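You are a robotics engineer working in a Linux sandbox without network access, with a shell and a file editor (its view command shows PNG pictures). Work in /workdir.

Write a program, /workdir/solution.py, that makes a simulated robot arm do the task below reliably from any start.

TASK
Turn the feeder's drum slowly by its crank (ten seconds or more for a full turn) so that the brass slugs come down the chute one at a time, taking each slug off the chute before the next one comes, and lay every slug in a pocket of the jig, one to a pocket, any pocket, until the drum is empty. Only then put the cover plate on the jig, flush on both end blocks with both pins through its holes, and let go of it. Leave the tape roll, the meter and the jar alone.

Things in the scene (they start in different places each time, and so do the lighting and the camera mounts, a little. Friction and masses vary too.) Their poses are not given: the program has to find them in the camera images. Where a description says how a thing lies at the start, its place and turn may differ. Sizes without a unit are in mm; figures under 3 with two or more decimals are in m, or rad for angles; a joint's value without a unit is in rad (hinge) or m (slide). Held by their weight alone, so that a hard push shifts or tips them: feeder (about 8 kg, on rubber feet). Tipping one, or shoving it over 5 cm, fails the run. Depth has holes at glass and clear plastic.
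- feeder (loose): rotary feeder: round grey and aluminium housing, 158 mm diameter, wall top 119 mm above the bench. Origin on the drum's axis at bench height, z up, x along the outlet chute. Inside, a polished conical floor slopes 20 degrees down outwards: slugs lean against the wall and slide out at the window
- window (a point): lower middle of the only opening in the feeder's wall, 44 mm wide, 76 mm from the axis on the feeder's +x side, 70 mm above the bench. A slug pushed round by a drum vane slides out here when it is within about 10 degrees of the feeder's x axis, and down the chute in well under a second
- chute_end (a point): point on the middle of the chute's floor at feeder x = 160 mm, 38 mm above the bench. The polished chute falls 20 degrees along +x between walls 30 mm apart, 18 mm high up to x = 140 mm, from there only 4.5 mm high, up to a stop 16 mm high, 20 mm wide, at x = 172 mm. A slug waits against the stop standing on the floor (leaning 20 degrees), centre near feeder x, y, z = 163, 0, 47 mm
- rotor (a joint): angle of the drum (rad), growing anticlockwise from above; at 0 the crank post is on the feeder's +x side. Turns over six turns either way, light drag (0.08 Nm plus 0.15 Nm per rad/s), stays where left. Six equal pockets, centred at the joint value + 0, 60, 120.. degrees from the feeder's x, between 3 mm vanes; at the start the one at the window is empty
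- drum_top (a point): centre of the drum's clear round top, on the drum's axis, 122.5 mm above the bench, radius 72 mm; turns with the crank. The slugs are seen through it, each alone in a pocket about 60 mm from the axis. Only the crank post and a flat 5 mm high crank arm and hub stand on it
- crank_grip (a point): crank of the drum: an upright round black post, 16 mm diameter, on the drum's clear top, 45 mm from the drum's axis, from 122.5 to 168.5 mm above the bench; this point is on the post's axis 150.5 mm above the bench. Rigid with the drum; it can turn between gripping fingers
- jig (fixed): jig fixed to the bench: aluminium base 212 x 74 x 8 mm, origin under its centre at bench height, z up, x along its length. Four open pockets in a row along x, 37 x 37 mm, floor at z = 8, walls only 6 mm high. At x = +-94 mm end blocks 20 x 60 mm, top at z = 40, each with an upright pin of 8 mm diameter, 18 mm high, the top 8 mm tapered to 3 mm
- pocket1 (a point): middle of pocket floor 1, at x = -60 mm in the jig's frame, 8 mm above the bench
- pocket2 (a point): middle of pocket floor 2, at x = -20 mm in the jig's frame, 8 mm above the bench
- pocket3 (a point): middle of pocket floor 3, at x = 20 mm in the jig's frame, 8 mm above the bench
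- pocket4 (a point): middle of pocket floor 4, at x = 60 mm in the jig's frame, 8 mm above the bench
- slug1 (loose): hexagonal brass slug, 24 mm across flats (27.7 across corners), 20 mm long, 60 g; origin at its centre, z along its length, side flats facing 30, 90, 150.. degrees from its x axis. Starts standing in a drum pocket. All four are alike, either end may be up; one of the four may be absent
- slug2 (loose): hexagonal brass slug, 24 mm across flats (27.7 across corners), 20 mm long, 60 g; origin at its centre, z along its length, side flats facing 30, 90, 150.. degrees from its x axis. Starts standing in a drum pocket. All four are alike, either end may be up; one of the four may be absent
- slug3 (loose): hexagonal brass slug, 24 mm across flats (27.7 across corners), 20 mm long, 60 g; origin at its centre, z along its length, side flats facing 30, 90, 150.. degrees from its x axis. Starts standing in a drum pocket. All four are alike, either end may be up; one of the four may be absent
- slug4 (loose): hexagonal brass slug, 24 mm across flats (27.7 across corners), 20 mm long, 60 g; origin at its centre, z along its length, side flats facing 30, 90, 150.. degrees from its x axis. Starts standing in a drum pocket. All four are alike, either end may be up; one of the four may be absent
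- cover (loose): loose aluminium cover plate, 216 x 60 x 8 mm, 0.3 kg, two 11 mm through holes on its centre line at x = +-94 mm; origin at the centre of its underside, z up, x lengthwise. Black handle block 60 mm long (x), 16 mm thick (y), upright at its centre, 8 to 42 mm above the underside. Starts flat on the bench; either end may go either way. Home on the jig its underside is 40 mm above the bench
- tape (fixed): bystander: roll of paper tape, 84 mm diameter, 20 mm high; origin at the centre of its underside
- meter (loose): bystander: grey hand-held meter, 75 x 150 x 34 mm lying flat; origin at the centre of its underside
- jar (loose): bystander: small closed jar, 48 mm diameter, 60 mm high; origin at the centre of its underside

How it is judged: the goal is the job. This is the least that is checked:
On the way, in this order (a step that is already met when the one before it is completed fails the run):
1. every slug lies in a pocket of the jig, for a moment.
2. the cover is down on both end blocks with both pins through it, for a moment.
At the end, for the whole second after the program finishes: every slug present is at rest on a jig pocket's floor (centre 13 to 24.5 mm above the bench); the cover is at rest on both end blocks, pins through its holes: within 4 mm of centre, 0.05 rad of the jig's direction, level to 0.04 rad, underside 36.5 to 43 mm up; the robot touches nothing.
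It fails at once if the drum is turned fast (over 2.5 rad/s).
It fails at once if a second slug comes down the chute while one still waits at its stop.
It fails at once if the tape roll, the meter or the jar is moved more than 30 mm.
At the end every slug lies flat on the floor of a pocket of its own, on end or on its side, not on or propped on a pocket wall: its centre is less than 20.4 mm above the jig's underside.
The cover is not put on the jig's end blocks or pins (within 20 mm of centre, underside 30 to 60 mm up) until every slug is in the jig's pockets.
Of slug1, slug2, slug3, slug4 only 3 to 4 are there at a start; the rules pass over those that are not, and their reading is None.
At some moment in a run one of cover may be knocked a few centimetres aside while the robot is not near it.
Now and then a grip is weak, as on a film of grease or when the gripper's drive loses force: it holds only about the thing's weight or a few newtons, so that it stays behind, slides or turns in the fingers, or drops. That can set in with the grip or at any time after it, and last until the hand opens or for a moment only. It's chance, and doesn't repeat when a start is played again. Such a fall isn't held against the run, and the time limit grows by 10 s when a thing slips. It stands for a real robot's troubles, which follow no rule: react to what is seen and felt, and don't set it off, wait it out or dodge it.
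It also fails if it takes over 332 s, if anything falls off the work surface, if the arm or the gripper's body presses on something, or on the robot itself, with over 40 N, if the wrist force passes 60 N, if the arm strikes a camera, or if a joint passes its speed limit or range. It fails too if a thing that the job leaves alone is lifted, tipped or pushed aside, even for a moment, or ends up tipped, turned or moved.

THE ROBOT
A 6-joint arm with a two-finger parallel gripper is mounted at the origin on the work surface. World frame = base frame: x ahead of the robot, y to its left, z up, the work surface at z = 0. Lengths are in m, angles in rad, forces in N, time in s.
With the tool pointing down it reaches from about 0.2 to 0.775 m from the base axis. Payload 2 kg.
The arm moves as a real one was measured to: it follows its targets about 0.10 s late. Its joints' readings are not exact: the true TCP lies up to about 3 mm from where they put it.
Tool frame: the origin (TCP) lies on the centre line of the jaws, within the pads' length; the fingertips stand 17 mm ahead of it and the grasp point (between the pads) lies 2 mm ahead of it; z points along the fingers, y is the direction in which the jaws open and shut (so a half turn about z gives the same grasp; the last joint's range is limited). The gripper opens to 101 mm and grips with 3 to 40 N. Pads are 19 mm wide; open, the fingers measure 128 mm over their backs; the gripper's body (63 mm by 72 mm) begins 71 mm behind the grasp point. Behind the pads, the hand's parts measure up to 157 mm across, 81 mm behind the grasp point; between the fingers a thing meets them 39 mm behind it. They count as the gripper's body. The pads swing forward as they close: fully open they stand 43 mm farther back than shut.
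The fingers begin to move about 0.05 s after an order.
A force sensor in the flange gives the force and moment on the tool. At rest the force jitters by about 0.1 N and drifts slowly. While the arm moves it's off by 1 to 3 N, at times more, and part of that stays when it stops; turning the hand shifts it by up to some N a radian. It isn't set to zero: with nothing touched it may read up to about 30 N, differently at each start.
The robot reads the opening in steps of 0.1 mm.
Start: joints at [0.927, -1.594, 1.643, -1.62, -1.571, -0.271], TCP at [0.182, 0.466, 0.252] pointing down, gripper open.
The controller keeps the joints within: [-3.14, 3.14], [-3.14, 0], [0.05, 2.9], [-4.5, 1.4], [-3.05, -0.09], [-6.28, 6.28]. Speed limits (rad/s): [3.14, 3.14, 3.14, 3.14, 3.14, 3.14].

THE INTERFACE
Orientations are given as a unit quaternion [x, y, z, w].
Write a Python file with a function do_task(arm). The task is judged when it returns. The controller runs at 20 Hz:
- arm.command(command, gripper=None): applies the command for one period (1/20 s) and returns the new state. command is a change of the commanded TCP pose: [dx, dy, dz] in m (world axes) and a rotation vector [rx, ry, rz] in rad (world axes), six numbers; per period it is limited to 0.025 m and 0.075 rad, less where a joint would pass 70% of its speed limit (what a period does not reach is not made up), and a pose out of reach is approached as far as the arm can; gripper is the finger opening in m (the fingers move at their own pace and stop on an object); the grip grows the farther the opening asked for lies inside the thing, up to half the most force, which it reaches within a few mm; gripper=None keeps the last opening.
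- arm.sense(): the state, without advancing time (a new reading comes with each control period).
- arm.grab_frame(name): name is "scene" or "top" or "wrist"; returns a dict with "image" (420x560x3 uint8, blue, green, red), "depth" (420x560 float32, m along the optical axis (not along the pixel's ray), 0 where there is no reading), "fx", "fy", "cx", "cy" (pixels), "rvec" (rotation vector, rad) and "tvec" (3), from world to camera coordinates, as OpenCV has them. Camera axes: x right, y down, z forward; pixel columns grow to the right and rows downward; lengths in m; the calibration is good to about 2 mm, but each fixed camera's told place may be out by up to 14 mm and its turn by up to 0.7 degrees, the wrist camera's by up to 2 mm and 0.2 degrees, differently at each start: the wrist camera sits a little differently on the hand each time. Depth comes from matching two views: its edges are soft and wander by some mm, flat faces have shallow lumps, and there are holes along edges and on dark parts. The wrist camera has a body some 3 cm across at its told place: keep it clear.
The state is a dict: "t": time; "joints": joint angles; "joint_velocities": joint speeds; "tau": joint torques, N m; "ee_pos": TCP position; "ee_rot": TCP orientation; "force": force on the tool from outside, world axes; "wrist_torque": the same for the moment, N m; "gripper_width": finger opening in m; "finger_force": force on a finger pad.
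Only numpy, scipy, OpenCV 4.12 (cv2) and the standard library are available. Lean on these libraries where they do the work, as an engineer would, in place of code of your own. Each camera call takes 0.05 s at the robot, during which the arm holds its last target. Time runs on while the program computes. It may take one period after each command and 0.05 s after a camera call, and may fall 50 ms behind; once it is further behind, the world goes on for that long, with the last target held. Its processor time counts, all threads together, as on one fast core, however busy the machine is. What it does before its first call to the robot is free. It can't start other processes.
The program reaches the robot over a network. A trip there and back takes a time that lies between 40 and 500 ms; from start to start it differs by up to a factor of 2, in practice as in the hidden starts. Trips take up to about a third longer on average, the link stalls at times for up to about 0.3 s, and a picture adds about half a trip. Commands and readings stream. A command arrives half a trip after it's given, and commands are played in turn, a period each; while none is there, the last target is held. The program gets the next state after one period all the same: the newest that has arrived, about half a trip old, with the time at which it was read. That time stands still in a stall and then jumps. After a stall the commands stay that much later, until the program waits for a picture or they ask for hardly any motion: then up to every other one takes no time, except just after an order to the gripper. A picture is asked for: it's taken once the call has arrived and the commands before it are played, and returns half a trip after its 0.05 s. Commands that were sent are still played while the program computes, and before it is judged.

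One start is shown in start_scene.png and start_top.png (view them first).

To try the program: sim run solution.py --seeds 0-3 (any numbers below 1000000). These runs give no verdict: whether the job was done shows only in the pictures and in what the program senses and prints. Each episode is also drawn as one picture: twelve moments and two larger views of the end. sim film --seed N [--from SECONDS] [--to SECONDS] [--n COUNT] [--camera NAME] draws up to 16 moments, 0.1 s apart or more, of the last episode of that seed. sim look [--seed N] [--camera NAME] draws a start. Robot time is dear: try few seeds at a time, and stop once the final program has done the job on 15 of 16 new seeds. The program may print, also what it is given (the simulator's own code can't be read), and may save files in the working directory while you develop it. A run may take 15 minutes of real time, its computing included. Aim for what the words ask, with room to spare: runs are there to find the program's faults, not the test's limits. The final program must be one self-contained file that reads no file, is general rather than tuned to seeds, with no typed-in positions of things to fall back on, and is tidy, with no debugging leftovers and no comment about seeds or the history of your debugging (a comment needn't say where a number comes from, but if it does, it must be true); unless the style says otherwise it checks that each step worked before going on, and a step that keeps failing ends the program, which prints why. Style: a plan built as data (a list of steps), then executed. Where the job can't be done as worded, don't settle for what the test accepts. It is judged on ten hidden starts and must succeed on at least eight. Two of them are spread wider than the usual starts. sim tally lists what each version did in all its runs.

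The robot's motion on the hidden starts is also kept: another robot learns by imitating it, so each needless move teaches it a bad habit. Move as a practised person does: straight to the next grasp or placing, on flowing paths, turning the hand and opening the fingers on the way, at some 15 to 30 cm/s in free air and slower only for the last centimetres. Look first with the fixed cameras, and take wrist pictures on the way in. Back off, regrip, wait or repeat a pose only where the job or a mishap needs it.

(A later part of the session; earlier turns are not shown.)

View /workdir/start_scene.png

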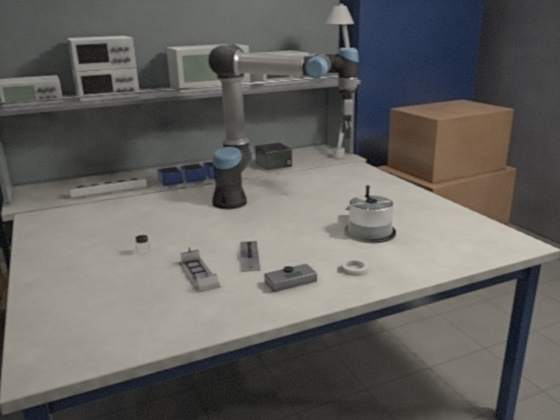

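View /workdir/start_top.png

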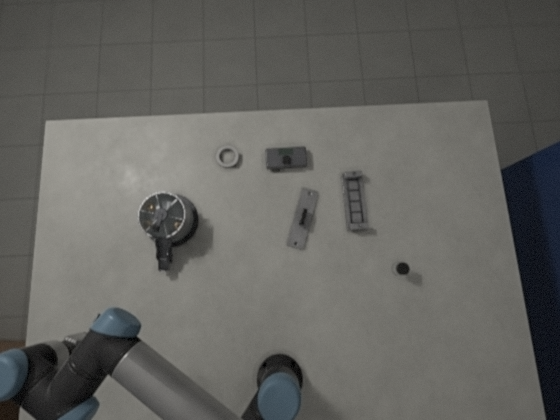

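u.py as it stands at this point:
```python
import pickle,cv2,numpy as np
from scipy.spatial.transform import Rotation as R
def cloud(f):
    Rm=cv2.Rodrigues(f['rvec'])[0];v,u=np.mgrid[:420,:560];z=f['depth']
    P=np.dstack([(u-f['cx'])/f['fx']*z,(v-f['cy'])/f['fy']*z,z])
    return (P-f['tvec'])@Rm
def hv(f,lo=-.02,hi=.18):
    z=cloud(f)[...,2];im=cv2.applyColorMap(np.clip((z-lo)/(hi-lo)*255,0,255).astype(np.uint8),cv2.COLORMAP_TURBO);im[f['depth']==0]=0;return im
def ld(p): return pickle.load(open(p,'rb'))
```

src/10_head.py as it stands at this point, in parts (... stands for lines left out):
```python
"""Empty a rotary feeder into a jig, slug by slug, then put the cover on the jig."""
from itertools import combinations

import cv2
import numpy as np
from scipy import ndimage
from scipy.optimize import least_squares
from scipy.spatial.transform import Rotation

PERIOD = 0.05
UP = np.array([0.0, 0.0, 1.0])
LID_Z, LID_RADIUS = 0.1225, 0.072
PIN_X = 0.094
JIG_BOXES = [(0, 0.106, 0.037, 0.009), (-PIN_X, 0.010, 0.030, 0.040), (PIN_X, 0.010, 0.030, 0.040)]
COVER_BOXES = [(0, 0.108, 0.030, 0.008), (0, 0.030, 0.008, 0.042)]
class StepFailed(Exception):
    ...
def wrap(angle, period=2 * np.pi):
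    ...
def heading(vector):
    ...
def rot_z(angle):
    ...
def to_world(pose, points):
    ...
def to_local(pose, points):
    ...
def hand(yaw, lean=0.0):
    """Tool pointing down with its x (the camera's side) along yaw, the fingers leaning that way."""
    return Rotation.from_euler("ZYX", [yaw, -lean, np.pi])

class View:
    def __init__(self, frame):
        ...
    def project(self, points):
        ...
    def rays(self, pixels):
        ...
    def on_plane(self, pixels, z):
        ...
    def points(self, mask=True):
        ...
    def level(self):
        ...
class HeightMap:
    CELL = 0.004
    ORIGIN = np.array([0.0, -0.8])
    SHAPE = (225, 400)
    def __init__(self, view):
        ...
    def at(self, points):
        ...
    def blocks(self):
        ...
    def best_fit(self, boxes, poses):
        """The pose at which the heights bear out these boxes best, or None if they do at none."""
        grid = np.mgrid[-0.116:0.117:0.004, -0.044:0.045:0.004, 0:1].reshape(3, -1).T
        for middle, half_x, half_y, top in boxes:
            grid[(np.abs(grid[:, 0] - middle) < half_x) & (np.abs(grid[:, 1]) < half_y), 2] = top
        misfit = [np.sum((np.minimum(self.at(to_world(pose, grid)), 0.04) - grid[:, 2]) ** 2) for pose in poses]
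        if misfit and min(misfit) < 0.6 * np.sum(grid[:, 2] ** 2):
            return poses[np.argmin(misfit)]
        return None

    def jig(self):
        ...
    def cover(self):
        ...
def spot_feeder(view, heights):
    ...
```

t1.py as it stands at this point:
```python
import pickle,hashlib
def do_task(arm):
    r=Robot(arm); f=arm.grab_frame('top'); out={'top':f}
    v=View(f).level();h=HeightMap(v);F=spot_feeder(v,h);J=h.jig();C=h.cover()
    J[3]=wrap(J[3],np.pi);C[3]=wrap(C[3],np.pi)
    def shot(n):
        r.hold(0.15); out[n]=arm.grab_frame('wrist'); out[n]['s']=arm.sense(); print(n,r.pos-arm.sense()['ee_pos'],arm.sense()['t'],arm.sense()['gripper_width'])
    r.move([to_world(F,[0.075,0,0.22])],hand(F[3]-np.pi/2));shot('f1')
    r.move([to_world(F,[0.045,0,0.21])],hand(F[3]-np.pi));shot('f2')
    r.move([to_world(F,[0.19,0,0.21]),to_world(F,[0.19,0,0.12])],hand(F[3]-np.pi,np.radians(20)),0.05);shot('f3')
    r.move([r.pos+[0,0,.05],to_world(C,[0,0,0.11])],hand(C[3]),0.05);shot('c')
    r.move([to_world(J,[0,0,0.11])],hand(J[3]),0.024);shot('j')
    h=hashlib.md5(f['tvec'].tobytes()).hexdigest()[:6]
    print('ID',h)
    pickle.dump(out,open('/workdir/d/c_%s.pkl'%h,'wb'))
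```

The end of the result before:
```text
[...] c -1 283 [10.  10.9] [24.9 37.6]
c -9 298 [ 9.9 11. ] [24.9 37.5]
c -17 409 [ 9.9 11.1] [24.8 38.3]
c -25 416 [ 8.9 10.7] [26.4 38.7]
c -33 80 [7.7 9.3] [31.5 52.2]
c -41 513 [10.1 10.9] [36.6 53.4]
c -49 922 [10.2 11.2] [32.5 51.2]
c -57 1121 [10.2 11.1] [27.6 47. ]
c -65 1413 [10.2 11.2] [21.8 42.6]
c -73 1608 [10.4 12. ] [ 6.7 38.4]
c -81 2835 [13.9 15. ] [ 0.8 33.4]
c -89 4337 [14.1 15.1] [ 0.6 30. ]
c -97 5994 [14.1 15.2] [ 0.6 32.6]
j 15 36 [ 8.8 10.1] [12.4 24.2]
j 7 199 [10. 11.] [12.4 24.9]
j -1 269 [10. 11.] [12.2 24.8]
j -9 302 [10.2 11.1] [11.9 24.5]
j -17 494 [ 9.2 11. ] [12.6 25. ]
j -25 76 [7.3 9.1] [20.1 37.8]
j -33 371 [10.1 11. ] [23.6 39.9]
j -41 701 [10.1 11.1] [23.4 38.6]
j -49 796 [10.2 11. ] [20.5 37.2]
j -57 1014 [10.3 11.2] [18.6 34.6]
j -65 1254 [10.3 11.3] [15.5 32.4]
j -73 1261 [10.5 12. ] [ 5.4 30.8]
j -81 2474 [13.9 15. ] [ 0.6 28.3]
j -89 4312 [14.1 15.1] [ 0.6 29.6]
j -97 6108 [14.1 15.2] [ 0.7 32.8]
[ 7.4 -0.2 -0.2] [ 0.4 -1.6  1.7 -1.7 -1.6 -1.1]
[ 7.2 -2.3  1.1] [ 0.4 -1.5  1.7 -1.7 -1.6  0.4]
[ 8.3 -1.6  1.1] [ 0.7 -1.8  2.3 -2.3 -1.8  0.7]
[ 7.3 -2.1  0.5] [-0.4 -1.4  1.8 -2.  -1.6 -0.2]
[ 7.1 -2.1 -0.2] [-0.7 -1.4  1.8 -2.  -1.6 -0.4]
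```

```bash
cd /workdir; rm -r src t1.py v2.py; cat > solution.py <<'E'
"""Empty a rotary feeder into a jig, slug by slug, then put the cover on the jig.

The top camera gives rough poses; wrist depth pictures taken on the way in refine them by fitting
the known shapes. The job is a list of steps (build_plan), each of which checks its own result.
Lengths are in m, angles in rad.
"""
from collections import namedtuple
from functools import partial
from itertools import combinations, product

import cv2
import numpy as np
from scipy import ndimage
from scipy.optimize import least_squares
from scipy.spatial.transform import Rotation

UP = np.array([0.0, 0.0, 1.0])

# Feeder, in its own frame.
LID_Z, LID_RADIUS = 0.1225, 0.072
CRANK_RADIUS, CRANK_TOP = 0.045, 0.1685
POCKET_PITCH = np.pi / 3
CHUTE_SLOPE = np.radians(20)
SLUG_AT_STOP = (0.163, 0.0, 0.047)

# Jig and cover: boxes standing on the frame's floor, as (x, y, half length, half width, top).
PIN_X, JIG_FLOOR, JIG_WALL, BLOCK_TOP = 0.094, 0.008, 0.014, 0.040
POCKETS_X = (-0.06, -0.02, 0.02, 0.06)
JIG = np.array([(0, 0, 0.106, 0.037, JIG_FLOOR)]
               + [(x, 0, 0.010, 0.030, BLOCK_TOP) for x in (-PIN_X, PIN_X)]
               + [(x, 0, 0.0015, 0.0215, JIG_WALL) for x in (-0.08, -0.04, 0, 0.04, 0.08)]
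               + [(0, y, 0.0815, 0.0015, JIG_WALL) for y in (-0.02, 0.02)])
HANDLE_TOP = 0.042
COVER = np.array([(0, 0, 0.108, 0.030, 0.008), (0, 0, 0.030, 0.008, HANDLE_TOP)])

# Slug: its four pairs of faces (normal, distance from the centre) and its corners.
SLUG_NORMALS = np.array([(np.cos(a), np.sin(a), 0) for a in np.radians([30, 90, 150])] + [(0, 0, 1)])
SLUG_HALVES = np.array([0.012, 0.012, 0.012, 0.010])
SLUG_CORNERS = np.array([(0.01386 * np.cos(a), 0.01386 * np.sin(a), z)
                         for a in np.radians(range(0, 360, 60)) for z in (-0.01, 0.01)])

# Hand, in the tool frame.
PAD_HALF_WIDTH, FINGER_THICKNESS = 0.0095, 0.013
TIP_ON_SLUG = 0.015          # fingertips ahead of the TCP when closed on a slug

# Motion.
PERIOD = 0.05
SPEED, NEAR_SPEED, ACCELERATION, TURN_RATE = 0.27, 0.05, 0.7, 1.1
DRUM_RATE = 0.52             # twelve seconds for a full turn
DRUM_OVERRUN = np.radians(28)  # a pocket this far past the window has shed its slug, the next has not
JAW_SLACK = np.radians(35)   # the jaws stay this close to the crank's direction of travel
OPENING = 0.042
TRAVEL_Z, CRANK_GRIP_Z, CRANK_CLEAR_Z = 0.11, 0.16, 0.205
FEEDER_BERTH = 0.14          # least distance from the drum's axis for a hand below the crank's top
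FORCE_LIMIT = 22.0


class StepFailed(Exception):
    """A step did not have the result it should have."""


# ---------------------------------------------------------------------------------------- geometry

def wrap(angle, period=2 * np.pi):
    return (angle + period / 2) % period - period / 2


def heading(vector):
    return np.arctan2(vector[1], vector[0])


def polar(radius, angle, z=0.0):
    return np.stack(np.broadcast_arrays(radius * np.cos(angle), radius * np.sin(angle), z), axis=-1)


def at_height(point, z):
    return np.r_[point[:2], z]


def apart(a, b):
    """Distance as seen from above."""
    return np.linalg.norm((np.asarray(a) - b)[..., :2], axis=-1)


def ease(u):
    u = np.clip(u, 0, 1)
    return u * u * (3 - 2 * u)


def hand(yaw, lean=0.0):
    """Tool pointing down with its x (the camera's side) along yaw, the fingers leaning that way."""
    return Rotation.from_euler("ZYX", [yaw, -lean, np.pi])


def outward(yaw, place):
    """Of yaw and its opposite, the one that points away from the robot's base at this place."""
    return heading(place) + wrap(yaw - heading(place), np.pi)


class Pose:
    """A rigid frame: pose(points) carries points out of it, pose.local(points) into it."""

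    def __init__(self, pos, rot):
        self.pos, self.rot = np.array(pos, float), rot
        self.axes = rot.as_matrix().T

    @classmethod
    def upright(cls, pos, yaw):
        return cls(pos, Rotation.from_rotvec(yaw * UP))

    def __call__(self, points):
        return np.asarray(points, float) @ self.axes + self.pos

    def __mul__(self, other):
        return Pose(self(other.pos), self.rot * other.rot)

    def local(self, points):
        return (np.asarray(points, float) - self.pos) @ self.axes.T

    def inv(self):
        return Pose(self.local([0, 0, 0]), self.rot.inv())

    @property
    def yaw(self):
        return heading(self.axes[0])


def box_distance(boxes, points):
    """Signed distance of points from a set of boxes."""
    x, y, half_x, half_y, top = boxes.T[:, :, None]
    excess = np.array([np.abs(points[:, 0] - x) - half_x, np.abs(points[:, 1] - y) - half_y, points[:, 2] - top])
    return np.min(np.linalg.norm(np.maximum(excess, 0), axis=0) + np.minimum(excess.max(axis=0), 0), axis=0)


def cover_distance(points):
    return np.maximum(box_distance(COVER, points), -points[:, 2] - 0.008)


def slug_distance(points):
    return np.max(np.abs(points @ SLUG_NORMALS.T) - SLUG_HALVES, axis=1)


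def upper_face(slug):
    """World normal of the slug's face that looks most nearly up."""
    normals = SLUG_NORMALS @ slug.axes
    normal = normals[np.argmax(np.abs(normals[:, 2]))]
    return normal * np.sign(normal[2])


def chute_floor(x):
    return 0.038 + np.tan(CHUTE_SLOPE) * (0.16 - x)


# -------------------------------------------------------------------------------------- perception

class View:
    """One picture, with the camera's told height and tilt corrected so that the bench is z = 0."""

    def __init__(self, frame):
        self.image, self.depth = frame["image"], frame["depth"]
        self.focal = np.array([frame["fx"], frame["fy"]])
        self.centre = np.array([frame["cx"], frame["cy"]])
        self.rot = cv2.Rodrigues(np.asarray(frame["rvec"], float))[0]
        self.eye = -self.rot.T @ np.asarray(frame["tvec"], float)

    def level(self):
        sparse = np.zeros(self.depth.shape, bool)
        sparse[::5, ::5] = True
        p = self.points(sparse)
        p = p[(np.abs(p[:, 2]) < 0.05) & (apart(p, 0) < 1.0)]
        a = np.c_[p[:, :2] - self.eye[:2], np.ones(len(p))]
        plane = np.array([0, 0, np.median(p[:, 2])])
        for band in (0.02, 0.006, 0.003, 0.003):
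            near = np.abs(a @ plane - p[:, 2]) < band
            plane = np.linalg.lstsq(a[near], p[near, 2], rcond=None)[0]
        self.rot = self.rot @ Rotation.from_rotvec([-plane[1], plane[0], 0]).as_matrix().T
        self.eye = self.eye - plane[2] * UP
        return self

    def rays(self, pixels):
        return (np.asarray(pixels) - self.centre) / self.focal @ self.rot[:2] + self.rot[2]

    def on_plane(self, pixels, z):
        rays = self.rays(pixels)
        return self.eye + rays * (z - self.eye[2]) / rays[..., 2:]

    def points(self, mask=True):
        rows, cols = np.nonzero((self.depth > 0) & mask)
        return self.eye + self.rays(np.c_[cols, rows]) * self.depth[rows, cols, None]

    def sample(self, layer, points):
        """Values of an image where these world points appear in it."""
        p = (points - self.eye) @ self.rot.T
        pixels = p[..., :2] / p[..., 2:] * self.focal + self.centre
        return ndimage.map_coordinates(layer, [pixels[..., 1], pixels[..., 0]], order=1)

    def warmth(self):
        """How much yellower than the picture as a whole each pixel is: high on brass."""
        blue, _, red = cv2.split(cv2.GaussianBlur(self.image.astype(np.float32), (0, 0), 1.0))
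        warmth = (red - blue) / (red + blue + 20)
        return warmth - np.median(warmth[::4, ::4])

    def hole_outlines(self, least):
        """Outlines of the holes in the depth, laid on the plane of the drum's lid."""
        holes = cv2.morphologyEx((self.depth == 0).astype(np.uint8), cv2.MORPH_OPEN, np.ones((least, least), np.uint8))
        return [self.on_plane(outline[:, 0], LID_Z)
                for outline in cv2.findContours(holes, cv2.RETR_EXTERNAL, cv2.CHAIN_APPROX_NONE)[0]]


class HeightMap:
    """Heights over the bench in front of the robot, for finding things roughly."""

    CELL, ORIGIN, SHAPE = 0.004, np.array([-0.1, -0.85]), (250, 425)

    def __init__(self, points):
        p = points[(points[:, 2] > -0.03) & (points[:, 2] < 0.2)]
        cells = np.round((p[:, :2] - self.ORIGIN) / self.CELL).astype(int)
        inside = np.all((cells >= 0) & (cells < self.SHAPE), axis=1)
        index = np.ravel_multi_index(cells[inside].T, self.SHAPE)
        count = np.bincount(index, minlength=np.prod(self.SHAPE)).reshape(self.SHAPE)
        total = np.bincount(index, p[inside, 2], np.prod(self.SHAPE)).reshape(self.SHAPE)
        gap, nearest = ndimage.distance_transform_edt(count == 0, return_indices=True)
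        self.z = np.where(gap < 1.5, (total / np.maximum(count, 1))[tuple(nearest)], 0)

    def at(self, points):
        cells = (points[..., :2] - self.ORIGIN) / self.CELL
        return ndimage.map_coordinates(self.z, np.moveaxis(cells, -1, 0), order=1)

    def ridges(self):
        """Top centre and direction of everything about the size of an end block or the handle."""
        labels, _ = ndimage.label(ndimage.white_tophat(self.z, 9) > 0.017)
        for cells in ndimage.value_indices(labels, ignore_value=0).values():
            if 25 < len(cells[0]) < 200:
                xy = self.ORIGIN + np.transpose(cells) * self.CELL
                axis = np.linalg.eigh(np.cov(xy.T))[1][:, 1]
                yield np.r_[xy.mean(axis=0), np.median(self.z[cells])], heading(axis)

    def best_fit(self, boxes, poses):
        """The pose at which the heights bear out these boxes best, or None if they do at none."""
        grid = np.mgrid[-0.116:0.117:0.004, -0.044:0.045:0.004, 0:1].reshape(3, -1).T
        for x, y, half_x, half_y, top in boxes:
            grid[(np.abs(grid[:, 0] - x) < half_x) & (np.abs(grid[:, 1] - y) < half_y), 2] = top
        misfit = [np.sum((np.minimum(self.at(pose(grid)), 0.04) - grid[:, 2]) ** 2) for pose in poses]
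        if misfit and min(misfit) < 0.7 * np.sum(grid[:, 2] ** 2):
            return poses[np.argmin(misfit)]
        return None

    def jig(self):
        pairs = [(a, b) for (a, _), (b, _) in combinations(self.ridges(), 2) if abs(apart(a, b) - 2 * PIN_X) < 0.02]
        return self.best_fit(JIG, [Pose.upright(at_height((a + b) / 2, 0), wrap(heading(a - b), np.pi)) for a, b in pairs])

    def cover(self):
        return self.best_fit(COVER, [Pose.upright(at_height(top, 0), yaw + turn) for top, yaw in self.ridges()
                                     for turn in np.linspace(-0.3, 0.3, 21)])


def spot_feeder(view, heights):
    """Rough feeder pose: the clear lid is a round hole in the depth, and the chute sticks out from it."""
    yaws = np.radians(np.arange(360))
    chute = np.mgrid[0.11:0.171:0.005, -0.02:0.021:0.005, 0:1].reshape(3, -1).T
    best_score, best = 0.02, None
    for outline in view.hole_outlines(3):
        flat = outline[:, :2].astype(np.float32)
        centre, radius = cv2.minEnclosingCircle(flat)
        if abs(radius - LID_RADIUS) > 0.025 or cv2.contourArea(cv2.convexHull(flat)) < 2 * radius ** 2:
            continue
        centre = np.r_[fit_lid(outline, centre)[0], 0]
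        seen = heights.at(np.array([Pose.upright(centre, yaw)(chute) for yaw in yaws]))
        score = ndimage.gaussian_filter1d(np.mean(0.05 - np.abs(seen - chute_floor(chute[:, 0])), axis=1), 2, mode="wrap")
        if score.max() > best_score:
            best_score, best = score.max(), Pose.upright(centre, yaws[np.argmax(score)])
    return best


def fit_lid(rim, centre):
    """Centre of the lid's circle among these outline points, and how many of them lie on it."""
    for scale in (0.01, 0.001):
        result = least_squares(lambda c: apart(rim, np.r_[c, 0]) - LID_RADIUS, centre, loss="cauchy", f_scale=scale)
        centre = result.x
    return centre, np.sum(np.abs(result.fun) < 0.002)


def measure_drum(view, points, rough):
    """The drum's axis and the crank's direction in the world, from a wrist picture."""
    rim = np.vstack(view.hole_outlines(5) + [np.empty((0, 3))])
    rim = rim[apart(rim, rough) < LID_RADIUS + 0.04]
    centre, support = fit_lid(rim, rough[:2]) if len(rim) else (None, 0)
    if support < 120:
        raise StepFailed("the wrist camera does not see the drum's lid")
    p = points - np.r_[centre, 0]
    crank = p[(p[:, 2] > LID_Z + 0.002) & (p[:, 2] < CRANK_TOP + 0.004) & (np.abs(apart(p, 0) - 0.043) < 0.015)]
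    if len(crank) < 60:
        raise StepFailed("the wrist camera does not see the crank")
    top = crank[crank[:, 2] > CRANK_TOP - 0.003]
    return np.r_[centre, 0], heading(np.mean(top if len(top) > 120 else crank, axis=0))


def measure_chute(points, feeder):
    """The chute's direction in the world, from the spread of its points round the drum's axis."""
    p = feeder.local(points)
    radius, angle = apart(p, 0), heading(p.T)
    chute = ((radius > 0.11) & (radius < 0.168) & (np.abs(angle) < 0.45)
             & (np.abs(p[:, 2] - chute_floor(radius) - 0.008) < 0.012))
    return feeder.yaw + (np.mean(np.percentile(angle[chute], [4, 96])) if chute.sum() > 200 else 0)


def loaded_pockets(view, feeder, crank):
    """The drum's pockets, counted anticlockwise from the crank, in which brass shows."""
    radius, angle = np.mgrid[0.046:0.072:0.002, -0.42:0.43:0.03].reshape(2, -1)
    sectors = feeder(polar(radius, angle + crank + POCKET_PITCH * np.arange(6)[:, None], 0.092))
    warmth = view.sample(view.warmth(), sectors)
    score = np.percentile(warmth, 88, axis=1) - np.percentile(warmth, 30)
    print("  pockets", np.round(score * 100, 1))  # DBG
    return set(np.flatnonzero(score > 0.04).tolist())


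def fit(distance, points, pose, bands, free=(0, 1, 2, 3, 4, 5), count=1200):
    """Shift and turn a shape onto the points near it, within each of the narrowing bands in turn."""
    def moved(values):
        change = np.zeros(6)
        change[list(free)] = values
        return Pose(pose.pos + change[:3] * 0.01, Rotation.from_rotvec(change[3:] * 0.2) * pose.rot)

    def misfit(values):
        return np.r_[distance(moved(values).local(near)) / (band / 4), 0.3 * values]

    points = points[np.random.default_rng(0).permutation(len(points))[:4 * count]]
    for band in bands:
        near = points[np.abs(distance(pose.local(points))) < band][:count]
        pose = moved(least_squares(misfit, np.zeros(len(free)), loss="cauchy", max_nfev=15, ftol=1e-4, xtol=1e-3).x)
    return pose


def on_surface(distance, points, pose):
    return np.abs(distance(pose.local(points))) < 0.0015


def around(points, pose, half_x, half_y, low, high):
    p = pose.local(points)
    return points[(np.abs(p[:, 0]) < half_x) & (np.abs(p[:, 1]) < half_y) & (p[:, 2] > low) & (p[:, 2] < high)]


def fit_jig(points, rough):
    distance = partial(box_distance, JIG)
    jig = fit(distance, around(points, rough, 0.135, 0.06, 0.004, 0.044), rough, (0.04, 0.012, 0.005), (0, 1, 5))
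    support = on_surface(distance, around(points, jig, 0.108, 0.039, -0.01, 0.044), jig)
    print("  jig", np.round(jig.pos * 1e3, 1), np.degrees(jig.yaw).round(2), support.sum(), support.mean().round(2))  # DBG
    return jig if support.sum() > max(2000, 0.55 * len(support)) else None


def fit_cover(points, rough):
    near = around(points[points[:, 2] > 0.004], rough, 0.125, 0.045, -0.03, 0.06)
    cover = fit(cover_distance, near, rough, (0.03, 0.012, 0.005))
    support = on_surface(cover_distance, around(points, cover, 0.108, 0.03, -0.01, 0.05), cover)
    print("  cover", np.round(cover.pos * 1e3, 1), cover.rot.as_euler("ZYX", True).round(2), support.sum(), len(support))  # DBG
    return cover if support.sum() > max(5000, 0.8 * len(support)) else None


def fit_slug(points, guesses, bands=(0.008, 0.003)):
    """The slug pose that the points bear out best, starting from each guess; None if none fits."""
    points = points[np.linalg.norm(points - guesses[0].pos, axis=1) < 0.03]
    best_score, best = 150, None
    for guess in guesses:
        slug = fit(slug_distance, points, guess, bands, count=400)
        score = on_surface(slug_distance, points, slug).sum()
        if score > best_score:
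            best_score, best = score, slug
    print("  slug", len(points), best_score, best and (np.round(best.pos * 1e3, 1), best.rot.as_euler("ZYX", True).round(1)))  # DBG
    return best


def brass_blobs(view, least):
    """Point clouds of the brass things in a picture that cover at least so many pixels."""
    brass = cv2.morphologyEx((view.warmth() > 0.07).astype(np.uint8), cv2.MORPH_OPEN, np.ones((2, 2), np.uint8))
    brass = cv2.morphologyEx(brass, cv2.MORPH_CLOSE, np.ones((3, 3), np.uint8))
    blobs = []
    for outline in cv2.findContours(brass, cv2.RETR_EXTERNAL, cv2.CHAIN_APPROX_SIMPLE)[0]:
        if cv2.contourArea(outline) >= least / 2:
            points = view.points(cv2.fillConvexPoly(np.zeros_like(brass), cv2.convexHull(outline), 1) > 0)
            if len(points) >= least:
                blobs.append(points)
    return blobs


# ------------------------------------------------------------------------------------------ motion

def rounded(corners, radius=0.06):
    """Evenly spaced points on a path along the corners, the inner ones cut by smooth curves."""
    points = [corners[0]]
    u = np.linspace(0, 1, 40)[:, None]
    for before, corner, after in zip(corners, corners[1:], corners[2:]):
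        a, b = (corner + (p - corner) * min(0.5, radius / max(np.linalg.norm(p - corner), 1e-6)) for p in (before, after))
        points.extend((1 - u) ** 2 * a + 2 * u * (1 - u) * corner + u ** 2 * b)
    points = np.array(points + [corners[-1]])
    along = np.r_[0, np.cumsum(np.linalg.norm(np.diff(points, axis=0), axis=1) + 1e-7)]
    s = np.linspace(0, along[-1], 200)
    return s, np.column_stack([np.interp(s, along, axis) for axis in points.T])


def pace(s, limit, acceleration):
    """How far along a path to be in each period, from rest to rest within the limits."""
    step = s[1] - s[0]
    squared = np.r_[0, np.broadcast_to(limit, s.shape)[1:-1] ** 2, 0]
    speed = np.sqrt(np.min(squared + 2 * acceleration * np.abs(s - s[:, None]), axis=1))
    times = np.r_[0, np.cumsum(2 * step / (speed[1:] + speed[:-1]))]
    along = np.interp(np.arange(-PERIOD, times[-1] + 3 * PERIOD, PERIOD), times, s)
    return np.convolve(along, [0.25, 0.5, 0.25], "valid")


class Robot:
    """Keeps track of the commanded tool pose and moves it along smooth, guarded paths."""

    def __init__(self, arm):
        self.arm = arm
        self.state = arm.sense()
        self.tool = Pose(self.state["ee_pos"], Rotation.from_quat(self.state["ee_rot"]))
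        self.camera_error = None

    @property
    def width(self):
        return self.state["gripper_width"]

    def step(self, pose, opening=None):
        change = np.r_[pose.pos - self.tool.pos, (pose.rot * self.tool.rot.inv()).as_rotvec()]
        self.state = self.arm.command(change, gripper=opening)
        self.tool = pose

    def follow(self, pose_at, stations, opening=None, least_width=0.0, force_limit=FORCE_LIMIT):
        """Play a path. Back off if the hand is resisted, and brake if the fingers lose their load."""
        unloaded = np.array(self.state["force"])
        for i, station in enumerate(stations):
            self.step(pose_at(station), opening if i == 0 else None)
            if np.linalg.norm(self.state["force"] - unloaded) > force_limit:
                for earlier in stations[max(i - 8, 0):i][::-1]:
                    self.step(pose_at(earlier))
                raise StepFailed("the hand met resistance")
            if self.width < least_width:
                for index in i + np.cumsum(np.linspace(0.9, 0, 8)):
                    self.step(pose_at(np.interp(index, np.arange(len(stations)), stations)))
                raise StepFailed("the load slipped out of the fingers")

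    def move(self, corners, rot=None, straight=(0.0, 0.0), gentle=0.0, gentle_speed=NEAR_SPEED, **options):
        """Move along the corners, turning the hand to rot on the way.

        The hand does not turn over the first and last `straight` metres, and goes slowly over the
        last `gentle` metres.
        """
        s, points = rounded([self.tool.pos] + [np.asarray(corner, float) for corner in corners])
        start = self.tool.rot
        turn = np.zeros(3) if rot is None else (rot * start.inv()).as_rotvec()
        first, last = np.minimum(straight, 0.35 * s[-1])
        share = ease((s - first) / (s[-1] - first - last))
        bend = np.linalg.norm(np.gradient(np.gradient(points, s, axis=0), s, axis=0), axis=1)
        limit = np.min([np.where(s > s[-1] - gentle, gentle_speed, SPEED),
                        np.sqrt(1.5 * ACCELERATION / (bend + 1e-6)),
                        TURN_RATE / (np.linalg.norm(turn) * np.abs(np.gradient(share, s)) + 1e-6)], axis=0)

        def pose_at(along):
            return Pose([np.interp(along, s, axis) for axis in points.T],
                        Rotation.from_rotvec(turn * np.interp(along, s, share)) * start)

        self.follow(pose_at, pace(s, limit, ACCELERATION), **options)

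    def fingers(self, opening):
        """Order an opening and wait until the fingers have reached it or stopped on something."""
        before = self.width
        readings = []
        for count in range(60):
            self.step(self.tool, opening if count == 0 else None)
            readings.append((self.state["t"], self.width))
            earlier = [width for t, width in readings if t < self.state["t"] - 0.09]
            stopped = earlier and abs(earlier[-1] - self.width) < 0.0003 and abs(before - self.width) > 0.002
            if stopped or (opening > before and self.width > opening - 0.002):
                break
        return self.width

    def look(self):
        """A wrist picture and its points, without those on the hand."""
        self.step(self.tool)
        view = View(self.arm.grab_frame("wrist"))
        self.state = self.arm.sense()
        if self.camera_error is None:
            self.camera_error = self.measure_camera_error(view)
        view.eye = view.eye - self.tool.rot.apply(self.camera_error)
        points = view.level().points()
        x, y, z = self.tool.local(points).T
        finger = (np.abs(x) < 0.015) & (z < 0.02) & (np.abs(np.abs(y) - self.width / 2 - 0.008) < 0.009)
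        return view, points[~(finger | ((z < -0.015) & (np.abs(x) < 0.045) & (np.abs(y) < 0.07)))]

    def measure_camera_error(self, view):
        """Error in the wrist camera's told place across the tool, from where it sees the fingers."""
        p = self.tool.local(view.points())
        p = p[(np.abs(p[:, 0] - PAD_HALF_WIDTH) < 0.006) & (np.abs(p[:, 1]) < 0.05) & (np.abs(p[:, 2]) < 0.015)]
        sides = p[p[:, 1] < 0], p[p[:, 1] > 0]
        if min(map(len, sides)) < 50:
            return np.zeros(3)
        x, y, _ = np.mean([np.median(side, axis=0) for side in sides], axis=0)
        print("  camera", x * 1e3 - 9.5, y * 1e3)  # DBG
        return np.clip([x - PAD_HALF_WIDTH, y, 0], -0.003, 0.003)

# JOB
E
cat > t1.py <<'E'
def do_task(arm):
    r=Robot(arm);v=View(arm.grab_frame('top')).level();h=HeightMap(v.points());F=spot_feeder(v,h);J=h.jig()
    r.move([F([0.045,0,CRANK_CLEAR_Z])],hand(F.yaw-np.pi),opening=OPENING)
    v,p=r.look();c,a=measure_drum(v,p,F.pos);F=Pose.upright(c,F.yaw);F=Pose.upright(c,measure_chute(p,F));th=wrap(a-F.yaw)
    L=loaded_pockets(v,F,th);print(L)
    phi=0
    for n in range(2):
        tr=min((DRUM_OVERRUN-(th+k*POCKET_PITCH))%(2*np.pi) for k in L);L={k for k in L if (DRUM_OVERRUN-(th+k*POCKET_PITCH))%(2*np.pi)>tr+.1}
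        sl=min(JAW_SLACK,tr/2);y0=wrap(th+tr/2,np.pi)-(tr/2-sl);dy=tr-2*sl
        if n:
            r.move([r.tool.pos+.09*UP,F(polar(.045,th,CRANK_CLEAR_Z))+[0,-.15,0],F(polar(.045,th,CRANK_CLEAR_Z))],hand(F.yaw-np.pi+y0),straight=(.03,0))
            v,p=r.look();c,a=measure_drum(v,p,F.pos);print(c-F.pos,np.degrees(wrap(a-F.yaw-th)),loaded_pockets(v,F,th))
        r.move([F(polar(.045,th,.19)),F(polar(.045,th,CRANK_GRIP_Z))],hand(F.yaw-np.pi+y0))
        print('w',r.fingers(0.0145),r.state['finger_force'],r.state['t'])
        s=np.linspace(0,tr,200)
        r.follow(lambda u:Pose(F(polar(.045,th+u,CRANK_GRIP_Z)),hand(F.yaw-np.pi+y0+dy*u/tr)),pace(s,DRUM_RATE,1.5));th+=tr
        r.fingers(OPENING)
        H=hand(F.yaw-np.pi,CHUTE_SLOPE);S=F(SLUG_AT_STOP);nrm=-H.apply(UP)
        r.move([at_height(r.tool.pos,.215),F([.15,0,.2]),S+.07*nrm],H,straight=(.03,0))
        v,p=r.look();B=[b for b in brass_blobs(v,100) if np.linalg.norm(np.median(b,0)-S)<.03]
        g=fit_slug(B[0],[Pose(S,H*Rotation.from_rotvec(a*UP)) for a in (0,.35,.7)]);print('local',F.local(g.pos)*1e3,(H.inv()*g.rot).as_euler('ZYX',True))
        r.move([g.pos+.035*nrm,g.pos+.015*nrm],gentle=.015);print('w',r.fingers(.01),r.state['t'])
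        r.move([g.pos+.08*nrm,J([POCKETS_X[n],0,.11]),J([POCKETS_X[n],0,.085])],hand(J.yaw),straight=(.03,0));print('w',r.width)
        v,p=r.look();J=fit_jig(p,J);S=r.tool([0,0,.015])
        g=fit_slug(p,[Pose(S,r.tool.rot*Rotation.from_rotvec(a*UP)) for a in (0,.52)]);o=r.tool.local(g.pos);print('inhand',o*1e3)
        G=J([POCKETS_X[n],0,.019])-hand(J.yaw).apply(o)
        r.move([G+.025*UP,G],hand(J.yaw),gentle=.012);r.fingers(OPENING);r.look()
E
cat > harness.py <<'E'

_inner = do_task
def do_task(arm):
    import pickle, hashlib, traceback
    class W:
        def __init__(s): s.log=[]; s.frames=[]; s.n=0
        def sense(s): return arm.sense()
        def command(s,c,gripper=None):
            if 'FAULT' in globals(): c,gripper=FAULT(s,c,gripper)
            st=arm.command(c,gripper=gripper); s.log.append((np.array(c),gripper,st)); return st
        def grab_frame(s,n):
            f=arm.grab_frame(n); s.frames.append((n,f,arm.sense())); return f
    w=W()
    import builtins
    globals()['print']=lambda *a: builtins.print('[%.1f f%d]'%(arm.sense()['t'],len(w.frames)-1),*a)
    try: _inner(w)
    except Exception: builtins.print(traceback.format_exc())
    finally:
        h=hashlib.md5(w.frames[0][1]['tvec'].tobytes()).hexdigest()[:6]; builtins.print('ID',h)
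        pickle.dump((w.log,w.frames),open('/workdir/d/c_%s.pkl'%h,'wb'))
E
cat > go.sh <<'E'
#!/bin/bash
# go.sh seeds [extra file]
cat solution.py $2 harness.py > dev.py; sim run dev.py --seeds $1 > log.txt
awk '/^seed/{s=$2; sub(":","",s)} /^ *ID /{print "mv d/c_"$2".pkl d/r"s".pkl"}' log.txt | sh; cat log.txt
E
cat > fr.py <<'E'
import sys
from u import *
log,F=ld(f'd/r{sys.argv[1]}.pkl');idx=[int(a) for a in sys.argv[2:]] or range(len(F))
ims=[cv2.putText(F[i][1]['image'].copy(),f"{i} t={F[i][2]['t']:.1f}",(5,20),0,.6,(0,0,255),2) for i in idx]
while len(ims)%3: ims.append(ims[0]*0)
cv2.imwrite('a.png',np.vstack([np.hstack(ims[i:i+3]) for i in range(0,len(ims),3)]))
E
chmod +x go.sh; time bash go.sh 0-1 t1.py; python3 fr.py 1
```

View /workdir/a.png

```text
seed 0: ran (34.68 s, 0.82 s of it while the program computed)
  peaks (forces smoothed over 0.04 s; joint_speed as a share of its limit): {'wrist_N': 19.19, 'joint_speed': 0.51}
  printed:
    [3.1 f1]   camera -1.407109944647022 0.3058862737289302
    [3.1 f1]   pockets [ 1.  10.  13.6  0.2 13.4 11.1]
    [3.1 f1] {1, 2, 4, 5}
    [4.7 f1] w 0.015327000000000002 12.106394469738007 4.6833
    [10.4 f2]   slug 1110 1010 (array([484.6, 288.2,  47.4]), array([ -65.3,  -19.3, -169.1]))
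    [10.4 f2] local [164.90295474  -0.76584132  47.42669541] [31.42778     2.33134521 -0.03274643]
    [11.7 f2] w 0.025807000000000004 11.65
    [14.9 f2] w 0.025152
    [15.3 f3]   jig [ 456.4 -338.5    0. ] 6.88 21572 0.94
    [15.3 f3]   slug 1625 1465 (array([ 405. , -345.8,   67.2]), array([  35.5,   -1.4, -178.8]))
    [15.3 f3] inhand [ 0.6621361  -0.51734319 17.83600113]
    [20.0 f5]   pockets [ 1.5 10.8 10.1  3.5 11.7  1.7]
    [20.0 f5] [-0.00073856  0.00021036  0.        ] -1.1748960549219192 {1, 2, 4}
    [21.1 f5] w 0.015327000000000002 12.136576473712921 21.1417
    [26.7 f6]   slug 1115 1006 (array([484.5, 287.9,  47.5]), array([ -1. , -18.4, 170.5]))
    [26.7 f6] local [164.78635956  -0.48454431  47.54031279] [-29.02241441   1.04026174   0.54002035]
    [28.1 f6] w 0.025807000000000004 28.1083
    [31.4 f6] w 0.025807000000000004
    [31.8 f7]   jig [ 455.9 -338.8    0. ] 7.11 20766 0.92
    [31.8 f7]   slug 1645 1479 (array([ 437. , -340.1,   70.4]), array([  35.7,   -0.5, -179.9]))
    [31.8 f7] inhand [ 0.56569515 -0.7844678  14.59776839]
    ID 0f6693
seed 1: ran (6.82 s, 0.07 s of it while the program computed)
  peaks (forces smoothed over 0.04 s; joint_speed as a share of its limit): {'wrist_N': 21.34, 'joint_speed': 0.35}
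  printed:
    [2.5 f1]   camera -0.7195757417878035 -1.5708057288406525
    [2.5 f1]   pockets [1.3 7.7 8.3 0.2 9.  8.1]
    [2.5 f1] {1, 2, 4, 5}
    [3.8 f1] w 0.015327000000000002 12.091371864080429 3.8083
    Traceback (most recent call last):
      File "/workdir/dev.py", line 544, in do_task
        try: _inner(w)
             ~~~~~~^^^
      File "/workdir/dev.py", line 517, in do_task
        r.follow(lambda u:Pose(F(polar(.045,th+u,CRANK_GRIP_Z)),hand(F.yaw-np.pi+y0+dy*u/tr)),pace(s,DRUM_RATE,1.5));th+=tr
        ~~~~~~~~^^^^^^^^^^^^^^^^^^^^^^^^^^^^^^^^^^^^^^^^^^^^^^^^^^^^^^^^^^^^^^^^^^^^^^^^^^^^^^^^^^^^^^^^^^^^^^^^^^^^
      File "/workdir/dev.py", line 436, in follow
        raise StepFailed("the hand met resistance")
    program.StepFailed: the hand met resistance
    
    ID 865baf
seed 0 drawn, picture: /workdir/pics/film_22_0.png
seed 1 drawn, picture: /workdir/pics/film_22_1.png
2 run

real	1m7.771s
user	0m0.040s
sys	0m0.014s
```

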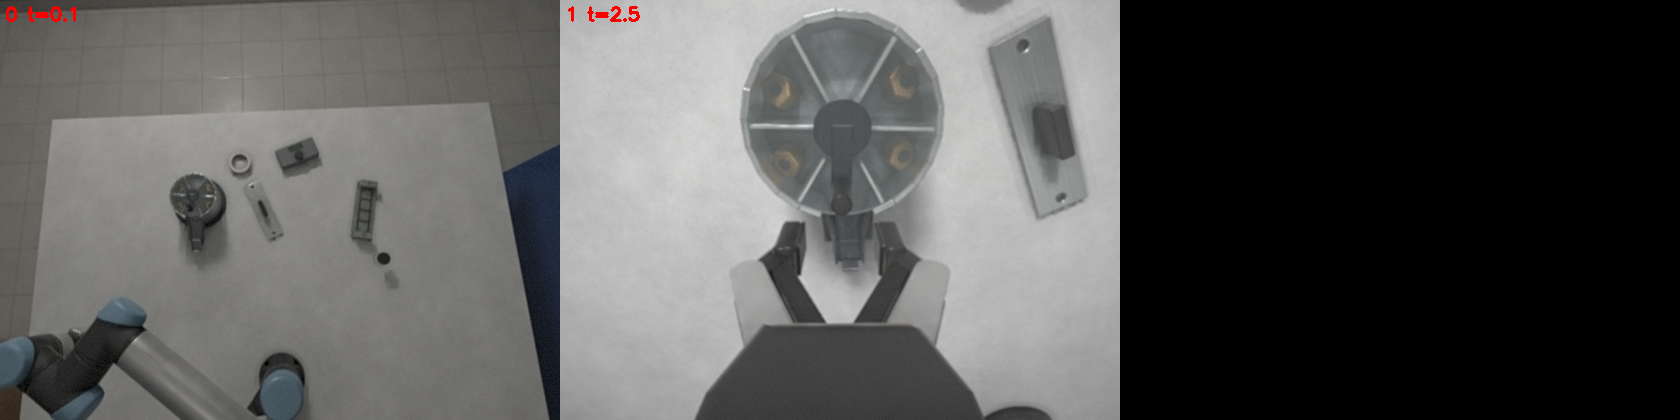

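```bash
cd /workdir; cat > tr.py <<'E'
import sys
from u import *
np.set_printoptions(precision=1,suppress=True)
log,F=ld(f'd/r{sys.argv[1]}.pkl');a,b=map(float,sys.argv[2:4]);k=int(sys.argv[4]);f0=None
for c,g,s in [l for l in log if a<=l[2]['t']<=b][::k]:
    if f0 is None:f0=s['force']
    r=R.from_quat(s['ee_rot']);print('%.2f'%s['t'],s['ee_pos']*1e3,'Ftool',r.inv().apply(s['force']-f0),'w %.1f ff %.1f'%(s['gripper_width']*1e3,s['finger_force']),g or '')
E
python3 tr.py 1 3.2 7 3; echo; python3 tr.py 0 4 8.5 4; echo;python3 tr.py 0 11 13 2; echo; python3 tr.py 0 20.5 24.5 4; python3 fr.py 0 2 3 4 5 6 7
```

View /workdir/a.png

```text
3.21 [552.6 277.1 172. ] Ftool [0. 0. 0.] w 42.1 ff 0.0 
3.36 [552.4 277.1 162. ] Ftool [-0.9 -1.5 -0.3] w 42.1 ff 0.0 
3.52 [552.5 277.1 160. ] Ftool [ 0.  -1.  -0.8] w 36.9 ff 0.0 
3.67 [552.5 277.1 160. ] Ftool [ 0.3 -1.  -0.8] w 17.9 ff 0.0 
3.81 [552.7 277.  160.2] Ftool [ 0.2  0.2 -1.5] w 15.3 ff 12.1 
3.96 [552.7 277.  160.2] Ftool [ 0.5 -0.  -1.7] w 15.3 ff 12.1 
4.12 [552.7 276.7 160.2] Ftool [ 2.6 -1.7 -0.9] w 15.3 ff 12.1 
4.27 [552.6 275.2 160.2] Ftool [ 4.5 -4.2 -0.5] w 15.3 ff 12.1 
4.42 [552.4 272.4 160.2] Ftool [ 2.3 -6.1 -1.8] w 15.3 ff 12.3 
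4.56 [552.3 269.2 160.1] Ftool [ 0.4 -8.6 -3.7] w 15.3 ff 12.6 
4.71 [552.4 265.8 160.1] Ftool [-3.5 -9.9 -5.2] w 15.3 ff 12.9 
4.86 [552.8 262.4 160.1] Ftool [ -7.5 -11.9  -8.9] w 15.3 ff 13.2 
5.01 [553.4 259.  160.1] Ftool [-12.3 -14.5 -11.3] w 15.3 ff 13.6 
5.17 [554.6 255.6 160. ] Ftool [-13.3 -13.5 -10.9] w 15.3 ff 13.6 
5.30 [554.6 255.9 160. ] Ftool [-13.5  -4.9  -8.9] w 15.3 ff 13.1 
5.47 [553.7 258.6 160. ] Ftool [-15.    0.8  -8.2] w 15.3 ff 13.0 

4.03 [583.8 219.9 175.1] Ftool [0. 0. 0.] w 42.1 ff 0.0 
4.23 [583.6 219.9 162. ] Ftool [0.  0.7 0.5] w 42.1 ff 0.0 0.0145
4.43 [583.6 219.9 160. ] Ftool [-0.7 -0.7  1.3] w 28.6 ff 0.0 
4.63 [583.7 219.8 160.1] Ftool [-1.  -0.1 -0.4] w 15.3 ff 12.1 
4.83 [583.7 219.8 160.1] Ftool [-1.2  0.1 -0.4] w 15.3 ff 12.1 
5.03 [583.6 219.5 160.1] Ftool [ 1.1 -2.2  0.9] w 15.3 ff 12.1 
5.23 [582.5 217.2 160.1] Ftool [ 3.4 -5.3  0.4] w 15.3 ff 12.2 
5.43 [580.8 213.2 160.1] Ftool [ 0.  -7.8 -0.6] w 15.3 ff 12.5 
5.62 [579.4 209.2 160.1] Ftool [ -4.2 -11.5  -2.7] w 15.3 ff 12.8 
5.83 [578.4 204.6 160.1] Ftool [ -9.5 -13.7  -5.8] w 15.3 ff 13.2 
6.03 [578.1 199.9 160. ] Ftool [-11.1 -13.6  -6.1] w 15.3 ff 13.2 
6.23 [578.6 195.  159.9] Ftool [-11.8 -11.7  -5.5] w 15.3 ff 13.2 
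6.42 [579.5 190.7 159.8] Ftool [-10.8 -11.3  -4.1] w 15.3 ff 13.0 
6.62 [581.1 185.9 159.8] Ftool [ -9.  -10.7  -2.5] w 15.3 ff 12.9 
6.83 [583.2 181.3 159.7] Ftool [-8.5 -9.6 -1.2] w 15.3 ff 12.8 
7.03 [585.5 177.2 159.7] Ftool [-7.1 -8.2 -0.6] w 15.3 ff 12.7 
7.23 [588.3 173.3 159.7] Ftool [-7.  -9.4 -0.6] w 15.3 ff 12.8 
7.42 [591.3 169.9 159.7] Ftool [-6.5 -8.9  0.2] w 15.3 ff 12.6 
7.63 [594.9 166.6 159.6] Ftool [-5.5 -9.   0.3] w 15.3 ff 12.6 
7.83 [597.7 164.4 159.7] Ftool [-5.9 -8.2 -0.7] w 15.3 ff 12.6 
8.03 [598.5 163.8 159.7] Ftool [-4.2 -6.2  3.9] w 15.9 ff 3.9 
8.22 [599.3 163.3 160. ] Ftool [-0.1 -2.4  0. ] w 39.3 ff 0.0 
8.43 [599.3 163.3 160. ] Ftool [-0.1 -2.4  0.4] w 42.1 ff 0.0 

11.00 [475.  293.9  78.3] Ftool [0. 0. 0.] w 42.1 ff 0.0 
11.08 [476.5 293.1  73.2] Ftool [-0.1  0.8 -0.4] w 42.1 ff 0.0 
11.19 [478.2 292.1  68. ] Ftool [-0.7  0.2 -1.2] w 42.1 ff 0.0 
11.30 [479.5 291.2  63.5] Ftool [-0.3  0.7 -1.4] w 42.1 ff 0.0 0.01
11.40 [480.1 290.9  61.7] Ftool [-0.1  0.3 -1.5] w 41.5 ff 0.0 
11.50 [480.2 290.8  61.5] Ftool [-0.4  0.1 -1. ] w 29.6 ff 0.0 
11.60 [480.3 291.   61.8] Ftool [-0.3  0.3 -4.7] w 25.8 ff 17.6 
11.69 [480.3 291.   61.8] Ftool [-0.4  0.3 -4.8] w 25.8 ff 17.6 
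11.79 [480.3 291.   61.8] Ftool [ 0.1 -0.3 -3.2] w 25.8 ff 17.5 
11.90 [479.7 291.1  62.7] Ftool [ 1.  -0.1  0.3] w 26.9 ff 4.4 
12.00 [478.1 291.9  67.6] Ftool [0.6 0.6 1.2] w 25.2 ff 23.2 
12.09 [475.  293.8  77.4] Ftool [ 0.5 -0.2  0.5] w 25.2 ff 23.2 
12.18 [470.8 296.2  91.5] Ftool [-0.3 -0.8 -0.5] w 25.2 ff 23.2 
12.30 [465.2 292.2 108. ] Ftool [-1.3 -1.1 -0.9] w 25.2 ff 23.2 
12.40 [461.  278.  117.1] Ftool [-2.  -1.  -0.7] w 25.2 ff 23.2 
12.50 [457.7 255.3 120.9] Ftool [-0.8 -1.4 -1.1] w 25.2 ff 23.2 
12.60 [455.1 228.9 121.2] Ftool [-0.  -1.3 -1.1] w 25.2 ff 23.2 
12.69 [452.9 204.3 120.7] Ftool [-0.7 -0.5 -0.6] w 25.2 ff 23.2 
12.80 [450.3 175.1 120.1] Ftool [-0.7 -1.2 -0.6] w 25.2 ff 23.2 
12.90 [447.9 148.2 119.6] Ftool [-0.9 -0.6  0.3] w 25.2 ff 23.2 
13.00 [445.6 121.3 119.1] Ftool [ 0.5 -1.2 -0.6] w 25.2 ff 23.2 

20.54 [599.3 163.3 171. ] Ftool [0. 0. 0.] w 42.1 ff 0.0 
20.73 [599.2 163.3 160.3] Ftool [-0.3  0.3 -0.5] w 42.1 ff 0.0 
20.93 [599.3 163.3 160. ] Ftool [-0.   0.5 -0.7] w 23.2 ff 0.0 
21.14 [599.1 163.2 160.1] Ftool [ 1.8  4.4 -4.4] w 15.3 ff 12.1 
21.34 [599.1 163.1 160.1] Ftool [ 1.8  4.5 -4.4] w 15.3 ff 12.1 
21.54 [599.8 162.7 160.1] Ftool [ 0.9  8.5 -5.8] w 15.3 ff 12.5 
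21.74 [602.6 160.5 160.1] Ftool [ 5.1 11.2 -7.4] w 15.3 ff 12.8 
21.94 [606.6 157.9 160.1] Ftool [10.5 13.3 -9.5] w 15.3 ff 13.0 
22.14 [611.1 156.1 160. ] Ftool [11.1 11.4 -6.4] w 15.3 ff 12.8 
22.15 [611.3 156.1 160. ] Ftool [11.1 11.9 -5.7] w 15.3 ff 12.7 
22.53 [616.7 155.1 159.9] Ftool [ 9.   9.7 -4.4] w 15.3 ff 12.5 
22.74 [621.5 154.8 159.9] Ftool [ 9.2  8.6 -3.5] w 15.3 ff 12.4 
22.94 [626.2 154.9 159.8] Ftool [ 7.4  7.8 -2.9] w 15.3 ff 12.3 
23.14 [630.9 155.5 159.8] Ftool [ 5.9  7.1 -1.4] w 15.3 ff 12.3 
23.34 [635.5 156.5 159.8] Ftool [ 5.3  6.7 -1.3] w 15.3 ff 12.3 
23.54 [639.9 158.  159.8] Ftool [ 5.1  6.3 -1.5] w 15.3 ff 12.3 
23.73 [642.9 159.3 159.8] Ftool [ 6.4  6.2 -1.2] w 15.3 ff 12.3 
23.94 [644.1 160.1 159.9] Ftool [-0.3 -0.3 -0.4] w 20.3 ff 0.0 
24.06 [644.3 160.3 160. ] Ftool [0.4 0.5 0.6] w 35.1 ff 0.0 
24.32 [644.2 160.3 160. ] Ftool [0.3 0.2 0.4] w 42.1 ff 0.0 
24.50 [644.2 160.3 160. ] Ftool [0.5 0.3 0.6] w 42.1 ff 0.0
```

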